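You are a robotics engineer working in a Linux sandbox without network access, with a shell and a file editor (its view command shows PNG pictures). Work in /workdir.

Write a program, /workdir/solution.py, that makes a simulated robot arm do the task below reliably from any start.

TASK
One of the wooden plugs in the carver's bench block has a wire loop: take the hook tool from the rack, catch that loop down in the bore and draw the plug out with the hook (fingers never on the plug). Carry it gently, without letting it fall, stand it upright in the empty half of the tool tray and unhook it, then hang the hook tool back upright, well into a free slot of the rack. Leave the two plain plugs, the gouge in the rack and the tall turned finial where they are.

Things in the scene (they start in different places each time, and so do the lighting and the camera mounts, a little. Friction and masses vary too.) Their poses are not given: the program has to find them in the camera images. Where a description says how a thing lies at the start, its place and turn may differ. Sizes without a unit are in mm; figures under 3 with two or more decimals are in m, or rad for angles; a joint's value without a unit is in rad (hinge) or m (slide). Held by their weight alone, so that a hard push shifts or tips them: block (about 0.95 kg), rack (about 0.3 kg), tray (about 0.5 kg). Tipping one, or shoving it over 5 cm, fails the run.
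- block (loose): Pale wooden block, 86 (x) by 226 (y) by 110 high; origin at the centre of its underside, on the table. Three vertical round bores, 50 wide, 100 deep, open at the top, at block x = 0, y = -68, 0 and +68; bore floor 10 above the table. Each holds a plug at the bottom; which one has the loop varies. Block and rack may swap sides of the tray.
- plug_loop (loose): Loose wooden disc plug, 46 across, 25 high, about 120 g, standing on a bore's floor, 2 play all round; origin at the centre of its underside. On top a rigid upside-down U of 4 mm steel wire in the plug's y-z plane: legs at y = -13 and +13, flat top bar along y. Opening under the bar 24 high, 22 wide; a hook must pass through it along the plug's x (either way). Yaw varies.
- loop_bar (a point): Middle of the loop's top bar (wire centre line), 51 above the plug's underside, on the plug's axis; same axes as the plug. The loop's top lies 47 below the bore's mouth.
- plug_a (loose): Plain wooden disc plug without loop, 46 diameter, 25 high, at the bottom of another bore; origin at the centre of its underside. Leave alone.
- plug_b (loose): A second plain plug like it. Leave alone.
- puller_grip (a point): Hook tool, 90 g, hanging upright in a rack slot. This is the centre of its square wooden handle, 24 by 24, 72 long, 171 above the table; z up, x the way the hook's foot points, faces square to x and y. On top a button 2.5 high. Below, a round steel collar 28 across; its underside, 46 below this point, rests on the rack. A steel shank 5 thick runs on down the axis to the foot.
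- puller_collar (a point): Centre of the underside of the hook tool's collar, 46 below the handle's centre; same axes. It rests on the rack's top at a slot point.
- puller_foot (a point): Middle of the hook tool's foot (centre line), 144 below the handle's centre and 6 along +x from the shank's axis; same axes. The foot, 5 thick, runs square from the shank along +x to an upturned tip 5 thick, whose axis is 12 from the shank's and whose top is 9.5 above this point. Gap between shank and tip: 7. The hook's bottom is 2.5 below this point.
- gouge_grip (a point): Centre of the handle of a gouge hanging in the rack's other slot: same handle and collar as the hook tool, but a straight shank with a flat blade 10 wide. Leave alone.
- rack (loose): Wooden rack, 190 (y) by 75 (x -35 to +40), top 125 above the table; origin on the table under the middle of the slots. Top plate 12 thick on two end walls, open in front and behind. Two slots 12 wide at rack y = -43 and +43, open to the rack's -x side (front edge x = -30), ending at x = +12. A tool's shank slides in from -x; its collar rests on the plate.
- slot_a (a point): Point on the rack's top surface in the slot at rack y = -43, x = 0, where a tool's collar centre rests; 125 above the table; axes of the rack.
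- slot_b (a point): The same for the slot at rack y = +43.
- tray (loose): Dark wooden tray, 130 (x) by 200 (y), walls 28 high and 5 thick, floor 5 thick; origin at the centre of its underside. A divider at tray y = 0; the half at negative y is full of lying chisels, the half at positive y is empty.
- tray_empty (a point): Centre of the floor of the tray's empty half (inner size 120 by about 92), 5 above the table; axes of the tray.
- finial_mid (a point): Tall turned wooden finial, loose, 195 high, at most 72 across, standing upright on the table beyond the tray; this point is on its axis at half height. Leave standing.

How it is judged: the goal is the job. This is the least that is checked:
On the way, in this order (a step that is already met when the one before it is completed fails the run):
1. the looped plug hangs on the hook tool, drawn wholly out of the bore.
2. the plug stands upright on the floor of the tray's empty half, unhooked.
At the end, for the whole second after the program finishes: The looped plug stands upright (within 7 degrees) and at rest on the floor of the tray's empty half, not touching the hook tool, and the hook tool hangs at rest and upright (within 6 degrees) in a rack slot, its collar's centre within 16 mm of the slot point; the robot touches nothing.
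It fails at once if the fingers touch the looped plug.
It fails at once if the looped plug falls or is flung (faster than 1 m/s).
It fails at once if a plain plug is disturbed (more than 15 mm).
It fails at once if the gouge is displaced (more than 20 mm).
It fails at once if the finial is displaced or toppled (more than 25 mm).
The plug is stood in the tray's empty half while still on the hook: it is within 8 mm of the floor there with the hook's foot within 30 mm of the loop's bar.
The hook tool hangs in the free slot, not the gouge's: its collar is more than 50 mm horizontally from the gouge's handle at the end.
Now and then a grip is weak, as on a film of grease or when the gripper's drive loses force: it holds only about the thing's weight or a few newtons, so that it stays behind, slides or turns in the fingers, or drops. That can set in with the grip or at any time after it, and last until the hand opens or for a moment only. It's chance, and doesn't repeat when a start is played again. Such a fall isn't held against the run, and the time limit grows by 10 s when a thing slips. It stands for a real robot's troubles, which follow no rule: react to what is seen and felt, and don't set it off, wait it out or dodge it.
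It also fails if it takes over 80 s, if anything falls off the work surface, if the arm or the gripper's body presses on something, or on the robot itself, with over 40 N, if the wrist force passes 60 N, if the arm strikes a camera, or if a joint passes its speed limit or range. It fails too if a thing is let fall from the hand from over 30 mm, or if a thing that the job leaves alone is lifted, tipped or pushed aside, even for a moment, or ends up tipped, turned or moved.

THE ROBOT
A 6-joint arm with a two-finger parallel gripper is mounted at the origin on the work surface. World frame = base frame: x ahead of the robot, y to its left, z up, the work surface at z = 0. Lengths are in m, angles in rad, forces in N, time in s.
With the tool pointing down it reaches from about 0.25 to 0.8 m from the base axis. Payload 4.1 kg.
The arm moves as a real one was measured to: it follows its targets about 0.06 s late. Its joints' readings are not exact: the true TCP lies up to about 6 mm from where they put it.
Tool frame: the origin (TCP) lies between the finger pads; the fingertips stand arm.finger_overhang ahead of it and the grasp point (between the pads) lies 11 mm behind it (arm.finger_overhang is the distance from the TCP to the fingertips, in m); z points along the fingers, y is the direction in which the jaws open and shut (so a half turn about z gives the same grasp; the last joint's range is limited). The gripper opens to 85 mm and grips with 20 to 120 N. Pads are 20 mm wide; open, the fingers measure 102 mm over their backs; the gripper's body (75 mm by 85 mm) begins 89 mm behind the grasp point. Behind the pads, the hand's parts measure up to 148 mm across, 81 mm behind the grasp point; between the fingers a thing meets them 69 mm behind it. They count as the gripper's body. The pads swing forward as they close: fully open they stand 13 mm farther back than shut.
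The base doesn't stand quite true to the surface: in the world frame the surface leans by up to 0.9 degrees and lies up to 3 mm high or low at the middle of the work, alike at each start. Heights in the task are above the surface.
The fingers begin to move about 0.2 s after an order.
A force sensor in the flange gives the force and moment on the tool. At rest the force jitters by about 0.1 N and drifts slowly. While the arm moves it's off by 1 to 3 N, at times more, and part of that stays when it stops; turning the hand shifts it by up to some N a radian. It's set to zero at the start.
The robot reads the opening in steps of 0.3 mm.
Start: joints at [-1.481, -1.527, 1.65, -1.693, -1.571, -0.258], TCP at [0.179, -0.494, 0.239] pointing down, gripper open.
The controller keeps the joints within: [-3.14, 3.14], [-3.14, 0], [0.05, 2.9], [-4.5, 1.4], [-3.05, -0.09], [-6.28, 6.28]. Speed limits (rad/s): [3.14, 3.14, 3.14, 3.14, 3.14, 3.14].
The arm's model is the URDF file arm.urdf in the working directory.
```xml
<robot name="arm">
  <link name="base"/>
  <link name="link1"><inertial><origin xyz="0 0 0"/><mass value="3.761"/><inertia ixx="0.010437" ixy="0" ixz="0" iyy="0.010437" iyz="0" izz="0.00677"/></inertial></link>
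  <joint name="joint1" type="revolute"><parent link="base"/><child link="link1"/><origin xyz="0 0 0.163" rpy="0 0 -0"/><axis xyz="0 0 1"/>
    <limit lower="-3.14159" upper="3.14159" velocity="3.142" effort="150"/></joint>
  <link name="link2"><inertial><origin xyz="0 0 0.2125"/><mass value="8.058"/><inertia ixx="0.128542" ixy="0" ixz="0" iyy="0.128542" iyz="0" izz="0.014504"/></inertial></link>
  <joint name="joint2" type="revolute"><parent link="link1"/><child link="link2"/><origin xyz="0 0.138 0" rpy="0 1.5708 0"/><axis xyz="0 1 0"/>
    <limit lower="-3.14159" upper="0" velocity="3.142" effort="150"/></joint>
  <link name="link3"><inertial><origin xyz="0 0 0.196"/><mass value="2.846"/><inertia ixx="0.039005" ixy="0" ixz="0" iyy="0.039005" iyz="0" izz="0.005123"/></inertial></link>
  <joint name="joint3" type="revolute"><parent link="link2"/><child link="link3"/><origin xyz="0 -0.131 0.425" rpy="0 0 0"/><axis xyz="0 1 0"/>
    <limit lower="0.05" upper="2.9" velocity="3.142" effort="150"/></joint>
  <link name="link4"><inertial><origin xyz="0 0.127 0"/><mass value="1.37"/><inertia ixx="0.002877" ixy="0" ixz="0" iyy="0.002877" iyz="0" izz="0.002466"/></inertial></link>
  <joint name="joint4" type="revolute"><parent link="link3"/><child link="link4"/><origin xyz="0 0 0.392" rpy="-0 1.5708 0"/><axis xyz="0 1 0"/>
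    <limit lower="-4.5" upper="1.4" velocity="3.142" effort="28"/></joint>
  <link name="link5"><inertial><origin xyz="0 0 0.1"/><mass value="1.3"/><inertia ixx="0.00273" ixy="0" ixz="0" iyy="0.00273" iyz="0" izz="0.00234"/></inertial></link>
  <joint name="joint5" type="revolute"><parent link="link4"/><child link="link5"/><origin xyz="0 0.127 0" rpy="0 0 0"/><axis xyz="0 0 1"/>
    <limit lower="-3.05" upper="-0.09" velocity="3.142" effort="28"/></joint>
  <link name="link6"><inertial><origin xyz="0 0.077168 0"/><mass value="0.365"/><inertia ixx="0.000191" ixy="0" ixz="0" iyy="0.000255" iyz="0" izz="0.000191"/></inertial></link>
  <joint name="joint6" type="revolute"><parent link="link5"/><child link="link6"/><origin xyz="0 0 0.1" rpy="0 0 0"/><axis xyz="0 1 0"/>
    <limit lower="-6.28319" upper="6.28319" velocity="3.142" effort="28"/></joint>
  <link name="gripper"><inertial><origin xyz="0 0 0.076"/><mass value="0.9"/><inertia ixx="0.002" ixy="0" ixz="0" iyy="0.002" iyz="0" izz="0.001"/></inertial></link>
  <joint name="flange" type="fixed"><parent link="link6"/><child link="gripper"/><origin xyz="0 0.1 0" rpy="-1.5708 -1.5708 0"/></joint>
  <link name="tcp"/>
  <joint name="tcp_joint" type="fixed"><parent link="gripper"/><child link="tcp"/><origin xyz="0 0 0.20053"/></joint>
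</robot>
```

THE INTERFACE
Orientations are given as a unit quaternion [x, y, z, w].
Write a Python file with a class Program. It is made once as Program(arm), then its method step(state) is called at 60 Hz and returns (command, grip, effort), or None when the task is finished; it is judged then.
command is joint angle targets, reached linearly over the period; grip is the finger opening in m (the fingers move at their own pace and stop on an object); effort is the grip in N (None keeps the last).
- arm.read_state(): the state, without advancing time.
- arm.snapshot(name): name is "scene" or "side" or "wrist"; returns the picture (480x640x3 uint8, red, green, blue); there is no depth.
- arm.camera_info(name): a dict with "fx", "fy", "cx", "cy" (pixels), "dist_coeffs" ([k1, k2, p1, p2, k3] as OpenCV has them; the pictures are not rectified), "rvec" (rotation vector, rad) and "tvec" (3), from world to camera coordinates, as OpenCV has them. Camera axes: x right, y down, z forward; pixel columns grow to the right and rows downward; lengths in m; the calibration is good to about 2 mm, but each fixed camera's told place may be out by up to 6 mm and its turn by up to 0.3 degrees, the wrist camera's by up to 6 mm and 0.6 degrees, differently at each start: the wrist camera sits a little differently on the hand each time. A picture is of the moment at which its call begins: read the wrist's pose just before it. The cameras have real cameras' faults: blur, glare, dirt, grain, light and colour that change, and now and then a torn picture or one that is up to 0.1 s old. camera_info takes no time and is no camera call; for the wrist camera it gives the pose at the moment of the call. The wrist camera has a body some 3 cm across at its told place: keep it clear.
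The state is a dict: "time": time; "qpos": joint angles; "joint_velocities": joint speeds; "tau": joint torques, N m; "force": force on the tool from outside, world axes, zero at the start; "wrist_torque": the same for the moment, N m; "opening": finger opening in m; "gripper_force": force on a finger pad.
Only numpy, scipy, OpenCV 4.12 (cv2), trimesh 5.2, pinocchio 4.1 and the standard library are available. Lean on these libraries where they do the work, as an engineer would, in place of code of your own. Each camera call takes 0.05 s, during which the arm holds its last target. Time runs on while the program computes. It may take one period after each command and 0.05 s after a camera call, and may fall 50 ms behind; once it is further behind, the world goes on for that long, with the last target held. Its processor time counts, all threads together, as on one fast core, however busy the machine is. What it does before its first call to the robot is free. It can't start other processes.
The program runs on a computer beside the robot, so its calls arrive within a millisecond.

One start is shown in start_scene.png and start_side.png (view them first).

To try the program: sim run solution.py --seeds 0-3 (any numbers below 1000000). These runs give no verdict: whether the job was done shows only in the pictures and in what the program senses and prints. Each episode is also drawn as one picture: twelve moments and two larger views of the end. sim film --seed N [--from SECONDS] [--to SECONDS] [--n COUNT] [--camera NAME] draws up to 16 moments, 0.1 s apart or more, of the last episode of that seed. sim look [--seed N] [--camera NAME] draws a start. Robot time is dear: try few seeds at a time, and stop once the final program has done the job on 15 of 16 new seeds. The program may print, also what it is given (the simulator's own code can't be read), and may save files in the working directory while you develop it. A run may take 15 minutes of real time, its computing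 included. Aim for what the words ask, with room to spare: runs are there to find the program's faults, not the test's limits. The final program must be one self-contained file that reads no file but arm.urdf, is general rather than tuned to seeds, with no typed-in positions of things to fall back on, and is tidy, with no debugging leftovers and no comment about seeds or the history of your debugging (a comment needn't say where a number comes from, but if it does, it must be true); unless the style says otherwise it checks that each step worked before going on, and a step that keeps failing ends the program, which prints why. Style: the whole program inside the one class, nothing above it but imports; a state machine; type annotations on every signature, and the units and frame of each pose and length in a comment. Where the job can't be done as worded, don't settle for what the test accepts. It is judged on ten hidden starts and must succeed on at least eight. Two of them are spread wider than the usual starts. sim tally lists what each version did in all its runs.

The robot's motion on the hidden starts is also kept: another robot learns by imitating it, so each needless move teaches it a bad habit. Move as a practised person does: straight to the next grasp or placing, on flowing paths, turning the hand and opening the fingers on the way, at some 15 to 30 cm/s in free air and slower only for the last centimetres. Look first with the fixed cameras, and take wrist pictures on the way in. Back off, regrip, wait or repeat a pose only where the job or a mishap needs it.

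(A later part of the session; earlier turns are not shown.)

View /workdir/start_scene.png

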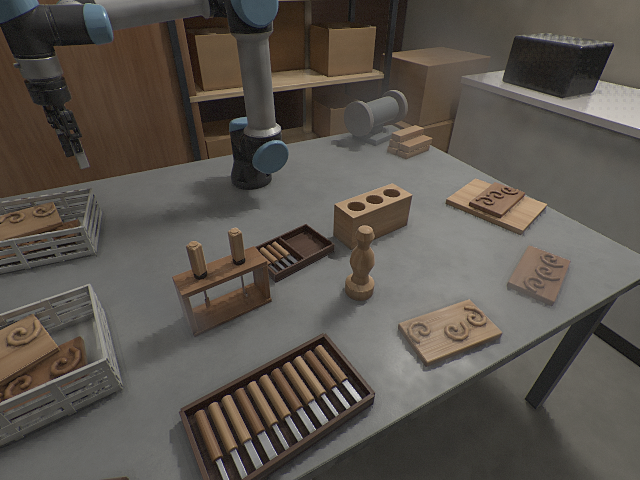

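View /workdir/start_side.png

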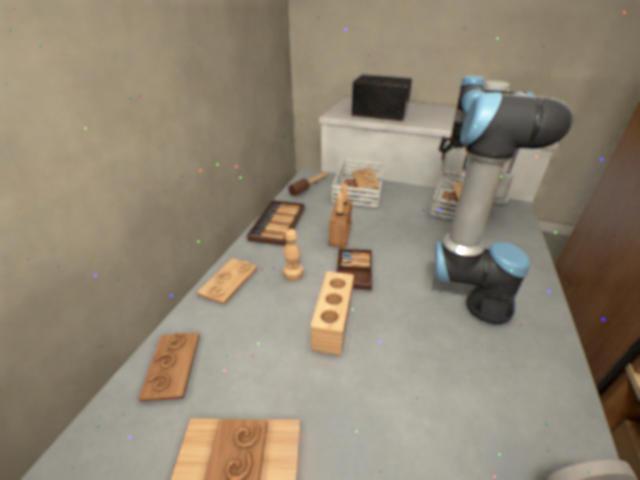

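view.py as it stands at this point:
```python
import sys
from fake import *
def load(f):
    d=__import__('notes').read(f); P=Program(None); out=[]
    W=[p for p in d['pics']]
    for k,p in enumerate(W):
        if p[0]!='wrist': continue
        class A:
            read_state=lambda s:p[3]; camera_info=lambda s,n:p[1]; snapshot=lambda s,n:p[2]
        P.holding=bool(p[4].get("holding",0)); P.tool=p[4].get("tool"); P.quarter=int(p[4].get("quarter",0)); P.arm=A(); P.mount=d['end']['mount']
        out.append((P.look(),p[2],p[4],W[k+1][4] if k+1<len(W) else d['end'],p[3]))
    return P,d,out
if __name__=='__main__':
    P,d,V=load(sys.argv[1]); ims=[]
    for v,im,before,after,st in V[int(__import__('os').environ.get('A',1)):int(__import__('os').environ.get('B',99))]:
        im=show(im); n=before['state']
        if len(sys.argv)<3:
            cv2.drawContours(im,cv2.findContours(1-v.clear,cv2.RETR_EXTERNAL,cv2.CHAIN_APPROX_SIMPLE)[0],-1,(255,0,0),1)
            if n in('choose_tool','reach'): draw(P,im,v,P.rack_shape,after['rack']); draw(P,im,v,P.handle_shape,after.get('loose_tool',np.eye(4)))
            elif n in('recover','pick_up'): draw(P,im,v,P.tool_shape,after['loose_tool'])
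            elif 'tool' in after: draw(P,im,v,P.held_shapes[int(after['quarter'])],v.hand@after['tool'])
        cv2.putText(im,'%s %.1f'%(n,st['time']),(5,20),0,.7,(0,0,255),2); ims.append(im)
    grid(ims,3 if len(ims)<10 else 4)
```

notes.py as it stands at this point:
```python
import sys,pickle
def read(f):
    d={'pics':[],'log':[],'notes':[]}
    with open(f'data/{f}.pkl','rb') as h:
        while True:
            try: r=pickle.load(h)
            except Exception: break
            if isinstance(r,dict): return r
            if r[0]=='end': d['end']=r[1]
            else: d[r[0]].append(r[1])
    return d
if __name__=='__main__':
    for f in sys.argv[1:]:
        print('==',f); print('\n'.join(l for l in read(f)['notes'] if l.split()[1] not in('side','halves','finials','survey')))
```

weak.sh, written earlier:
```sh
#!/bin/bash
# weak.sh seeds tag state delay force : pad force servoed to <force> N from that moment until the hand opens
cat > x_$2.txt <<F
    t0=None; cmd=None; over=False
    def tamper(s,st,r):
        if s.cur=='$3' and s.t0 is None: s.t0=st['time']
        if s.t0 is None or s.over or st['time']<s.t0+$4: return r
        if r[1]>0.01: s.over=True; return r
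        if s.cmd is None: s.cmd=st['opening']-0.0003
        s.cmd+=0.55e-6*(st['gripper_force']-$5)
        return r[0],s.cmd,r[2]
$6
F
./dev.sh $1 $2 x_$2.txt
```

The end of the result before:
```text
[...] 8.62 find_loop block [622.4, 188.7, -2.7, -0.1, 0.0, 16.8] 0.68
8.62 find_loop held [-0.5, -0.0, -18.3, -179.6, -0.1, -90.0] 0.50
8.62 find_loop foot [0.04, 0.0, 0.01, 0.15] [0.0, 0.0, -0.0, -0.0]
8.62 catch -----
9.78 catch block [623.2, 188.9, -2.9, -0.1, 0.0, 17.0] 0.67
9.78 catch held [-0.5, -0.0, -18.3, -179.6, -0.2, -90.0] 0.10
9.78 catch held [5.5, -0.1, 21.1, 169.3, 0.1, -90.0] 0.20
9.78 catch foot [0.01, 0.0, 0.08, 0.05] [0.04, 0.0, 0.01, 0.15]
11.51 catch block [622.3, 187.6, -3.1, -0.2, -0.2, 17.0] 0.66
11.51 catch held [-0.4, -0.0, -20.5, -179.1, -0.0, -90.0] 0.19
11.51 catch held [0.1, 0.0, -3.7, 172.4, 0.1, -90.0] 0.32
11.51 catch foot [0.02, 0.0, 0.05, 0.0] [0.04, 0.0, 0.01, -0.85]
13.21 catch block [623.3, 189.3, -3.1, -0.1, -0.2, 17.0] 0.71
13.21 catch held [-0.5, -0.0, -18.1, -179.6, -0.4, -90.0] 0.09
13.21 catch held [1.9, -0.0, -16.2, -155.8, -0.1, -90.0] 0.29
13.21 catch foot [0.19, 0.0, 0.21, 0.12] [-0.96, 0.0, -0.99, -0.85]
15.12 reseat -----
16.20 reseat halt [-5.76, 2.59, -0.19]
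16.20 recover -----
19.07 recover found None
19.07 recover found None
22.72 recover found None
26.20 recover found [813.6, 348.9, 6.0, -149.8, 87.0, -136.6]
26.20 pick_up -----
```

```bash
cd /workdir && A=5 B=14 python3 view.py wb_9; python3 - <<'E'
from view import *
P,d,V=load('wb_9')
for st,q,g,cur in d['log'][::4]:
    if 8.3<st['time']<10: print('%.2f'%st['time'],cur,vec(P.forward(st['qpos'])),np.round(st['force'],1),'%.2f'%(st['opening']*1e3),round(g*1e3,2),round(st['gripper_force'],1))
E
```

View /workdir/pics/z.png

```text
8.33 find_loop [ 653.3   93.1  267.7 -180.    -0.   145. ] [-6.3 -0.7 -0.6] 23.94 24.06 2.0
8.40 find_loop [662.4 108.2 266.9 180.   -0.  145.1] [-6.1 -0.3 -1.9] 23.94 24.06 1.9
8.47 find_loop [670.6 121.7 265.3 180.   -0.  145.1] [-5.9  0.  -1.2] 23.94 24.06 1.8
8.53 find_loop [ 677.1  132.6  263.3 -180.    -0.   145.1] [-6.6 -0.1 -0.7] 23.94 24.06 1.8
8.60 find_loop [ 681.6  140.1  261.3 -180.    -0.   145.1] [-6.4  0.9 -0.9] 23.94 24.07 1.7
8.72 catch [ 684.5  145.   259.3 -180.    -0.   145.1] [-6.5 -0.4  0.1] 23.94 24.07 0.0
8.78 catch [ 685.   145.8  258.8 -180.    -0.   144.8] [-5.8 -0.  -0.2] 23.94 24.06 0.0
8.85 catch [ 684.3  145.2  258.3 -180.    -0.   143.7] [-5.8 -0.  -0.5] 23.94 24.06 0.0
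8.92 catch [ 682.5  143.4  257.9 -180.    -0.   141.3] [-5.7  0.4 -0.2] 23.94 24.06 0.0
8.98 catch [679.4 140.6 257.1 180.   -0.  137.5] [-5.4  0.4 -1.4] 23.94 24.06 0.0
9.05 catch [ 675.5  137.   256.1 -180.    -0.   132.6] [-6.1  0.  -1.4] 23.94 24.06 0.0
9.12 catch [ 671.3  133.1  255.  -180.    -0.   127.3] [-7.2  0.2 -0.6] 23.94 24.05 0.0
9.18 catch [ 667.1  129.2  253.9 -180.    -0.   121.9] [-6.3  1.3 -0.5] 23.94 24.05 0.0
9.25 catch [ 662.8  125.3  252.8 -180.    -0.   116.6] [-6.7  0.9 -0.4] 23.94 24.05 0.0
9.32 catch [ 658.6  121.3  251.7 -180.     0.   111.2] [-6.6  2.3 -1.3] 23.94 24.05 0.0
9.38 catch [ 654.4  117.4  250.5 -180.     0.   105.9] [-6.4  2.3 -0.4] 23.94 24.05 0.0
9.45 catch [ 650.2  113.6  249.4 -180.     0.   100.7] [-6.7  1.8 -0.9] 23.94 24.04 0.0
9.52 catch [ 646.6  110.3  248.5 -180.     0.    96.1] [-6.9  2.1 -0.8] 23.94 24.04 0.0
9.58 catch [ 644.   107.8  247.8 -180.     0.    92.8] [-7.   2.3 -0.6] 23.94 24.04 0.0
9.65 catch [ 642.5  106.5  247.4 -180.     0.    91. ] [-6.1  2.6 -0.7] 23.94 24.04 0.0
9.72 catch [642.  106.  247.3 180.    0.   90.4] [-6.4  2.7 -0.3] 23.94 24.04 0.0
9.78 catch [642.  106.  247.2 180.    0.   90.3] [-6.4  2.7 -0.2] 23.94 24.03 0.0
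```

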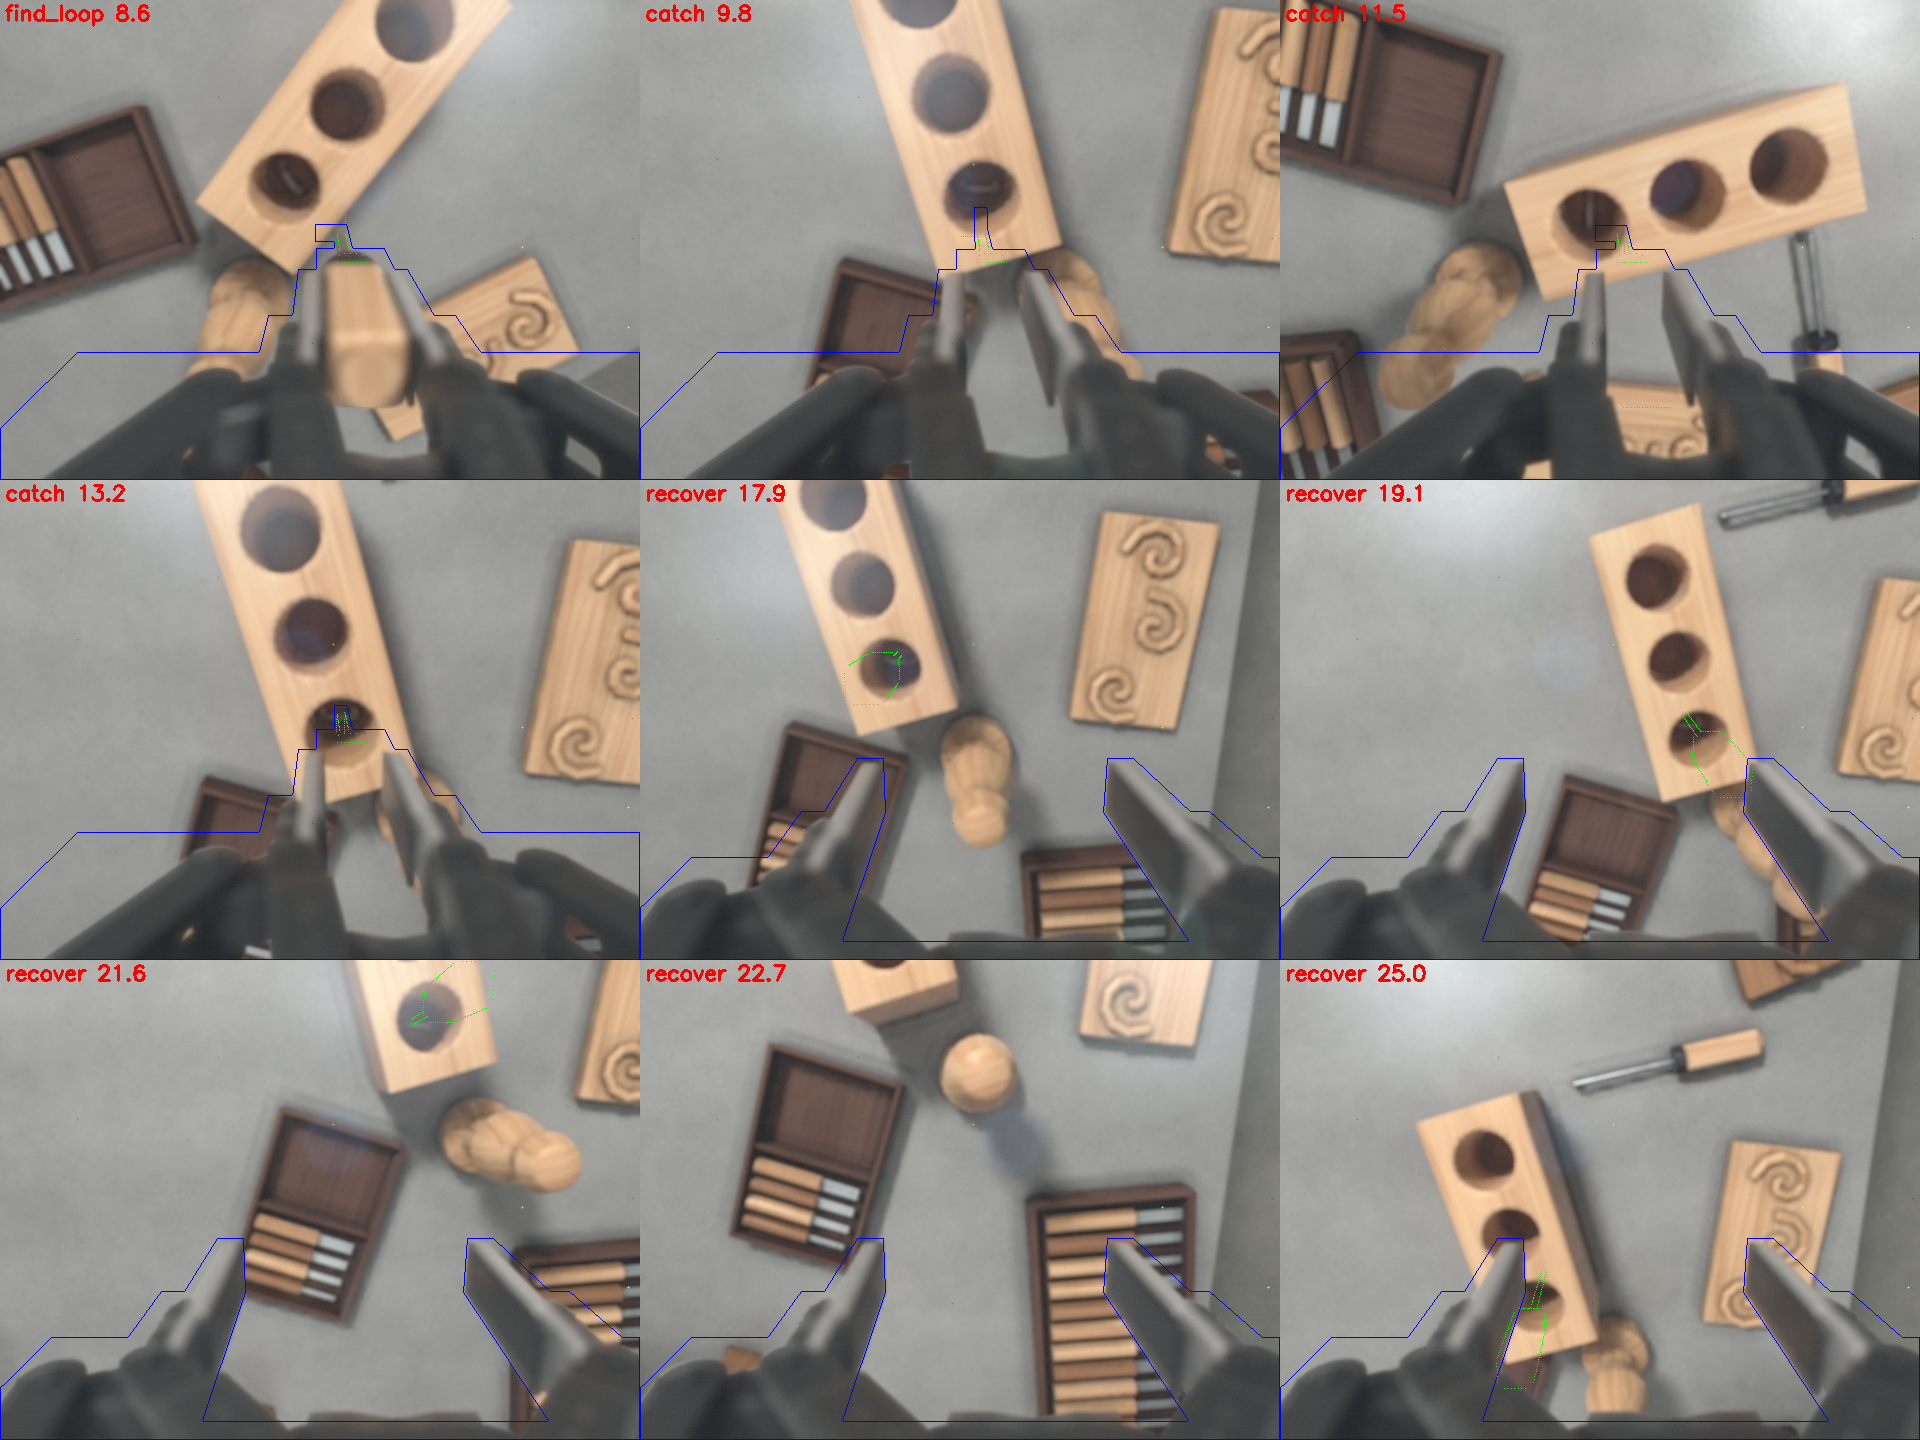

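```bash
cd /workdir && ./weak.sh 9 wb find_loop 0.0 3.0 "    def grasp_point(s):
        s.foot_direction=s.foot_direction*0
        return _Base.grasp_point(s)+(0,0,0,-np.pi/2)"; python3 notes.py wb_9 | cut -c1-170 | tail -n +12 | grep -v ' bar '
```

```text
seed 9: ran (32.67 s, 1.08 s of it while the program computed)
  peaks (forces smoothed over 0.04 s; joint_speed as a share of its limit): {'wrist_N': 3.03, 'joint_speed': 0.55}
  printed:
    CATCH: the hook's foot points another way; on to CATCH.
    CATCH: the hook's foot points another way; on to CATCH.
    CATCH: the grip has not held on the way; on to RESEAT.
    UNHOOK: the plug is not seen in the tray; on to FIND_LOOP.
    FIND_LOOP: the plug has left its bore but was not seen standing in the tray; on to HANG.
    Finished: the hook tool is back in its slot.
seed 9 drawn, picture: /workdir/pics/film_48_9.png
1 run
5.42 unrack slide 0.13 [-0.0, -0.0, -18.0, -179.5, 0.0, -90.0] 23.40
5.97 find_loop -----
8.82 find_loop block [623.4, 188.6, -1.0, -0.1, 0.0, 17.0] 0.67
8.82 find_loop held [0.0, -0.0, -18.3, -179.3, -0.2, -90.0] 0.50
8.82 find_loop foot [0.01, 0.0, 0.01, 0.12] [0.0, 0.0, -0.0, -0.0]
8.82 catch -----
10.85 catch block [621.9, 187.9, -2.2, 0.3, 0.0, 17.2] 0.68
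10.85 catch held [0.0, -0.0, -18.0, -179.3, -0.2, -90.0] 0.45
10.85 catch foot [0.0, 0.0, 0.0, 0.02] [0.01, 0.0, 0.01, 0.12]
12.45 catch block [623.1, 188.9, -1.2, 0.2, -0.5, 17.3] 0.67
12.45 catch held [0.1, 0.0, -18.5, -178.9, 0.0, -90.0] 0.51
12.45 catch foot [0.05, 0.0, 0.07, 0.12] [0.01, 0.0, 0.01, -0.88]
14.07 catch block [622.4, 188.2, -1.2, 0.4, -0.4, 17.2] 0.66
14.07 catch held [0.1, -0.0, -18.8, -179.0, -0.3, -90.0] 0.57
14.07 catch foot [0.39, 0.0, 0.29, 0.02] [-0.99, 0.0, -0.99, -0.88]
15.85 reseat -----
16.77 reseat held [10.8, -0.0, -17.2, -174.7, -0.0, -90.0] 0.40
17.37 draw -----
18.17 draw held [10.8, -0.0, -17.2, -174.8, -0.1, -90.0] 0.34
18.17 draw held [10.0, 0.0, -15.2, -175.5, -0.1, -90.0] 0.40
19.33 draw held [10.7, -0.0, -16.3, -174.8, -0.2, -90.0] 0.44
19.33 place -----
20.87 place tray [554.5, -63.6, -4.0, 0.0, 0.0, -16.6] 0.65
20.87 place held [10.7, -0.0, -16.2, -175.1, -0.2, -90.0] 0.51
22.12 unhook -----
23.03 unhook held [10.6, -0.0, -15.9, -175.2, -0.2, -90.0] 0.48
23.03 unhook plug [568.7, -13.7, 52.1, 0.0, 0.0, 85.4] 0.00
23.03 unhook plug [571.8, -33.9, 69.5, 0.0, 0.0, 0.0] 0.24
23.03 find_loop -----
24.35 find_loop block [622.4, 189.1, -2.5, 0.4, -0.4, 17.3] 0.70
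24.35 find_loop held [10.7, 0.0, -16.1, -174.9, 0.1, -90.0] 0.39
24.35 find_loop held [10.6, -0.0, -15.8, -175.1, 0.0, -90.0] 0.40
24.35 find_loop foot [0.0, 0.0, 0.28, 0.02] [0.0, 3.96, -0.0, -3.96]
25.01 find_loop block [622.4, 193.1, -2.1, 0.3, -0.4, 16.5] 0.62
25.01 find_loop held [10.7, 0.0, -16.1, -174.9, 0.1, -90.0] 0.43
25.01 find_loop held [13.4, 0.1, -23.1, -172.8, 0.2, -90.0] 0.46
25.01 find_loop foot [0.15, 0.0, 0.11, 0.28] [0.0, 3.96, 0.28, -3.93]
25.60 find_loop block [622.2, 188.5, -2.6, 0.3, -0.4, 17.0] 0.68
25.60 find_loop held [10.7, -0.0, -16.2, -174.8, -0.0, -90.0] 0.42
25.60 find_loop held [10.7, -0.0, -16.2, -174.9, -0.0, -90.0] 0.49
25.60 find_loop foot [0.13, 0.0, 0.0, 0.03] [0.15, 3.96, 0.39, -3.66]
26.32 find_loop block [623.6, 189.0, -2.7, 0.3, -0.4, 17.6] 0.63
26.32 find_loop held [10.7, -0.0, -16.2, -174.9, -0.1, -90.0] 0.49
26.32 find_loop foot [0.05, 0.0, 0.24, 0.06] [0.29, 3.96, 0.39, -3.63]
26.32 hang -----
29.17 hang held [10.6, -0.0, -16.3, -175.2, -0.1, -90.0] 0.47
29.17 hang rack [441.9, -386.9, -4.0, 0.5, -0.7, -18.2] 0.53
31.32 hang hanging [0.0, 43.4, 170.8, 0.0, 0.0, 20.2] 0.38
31.32 done -----
```

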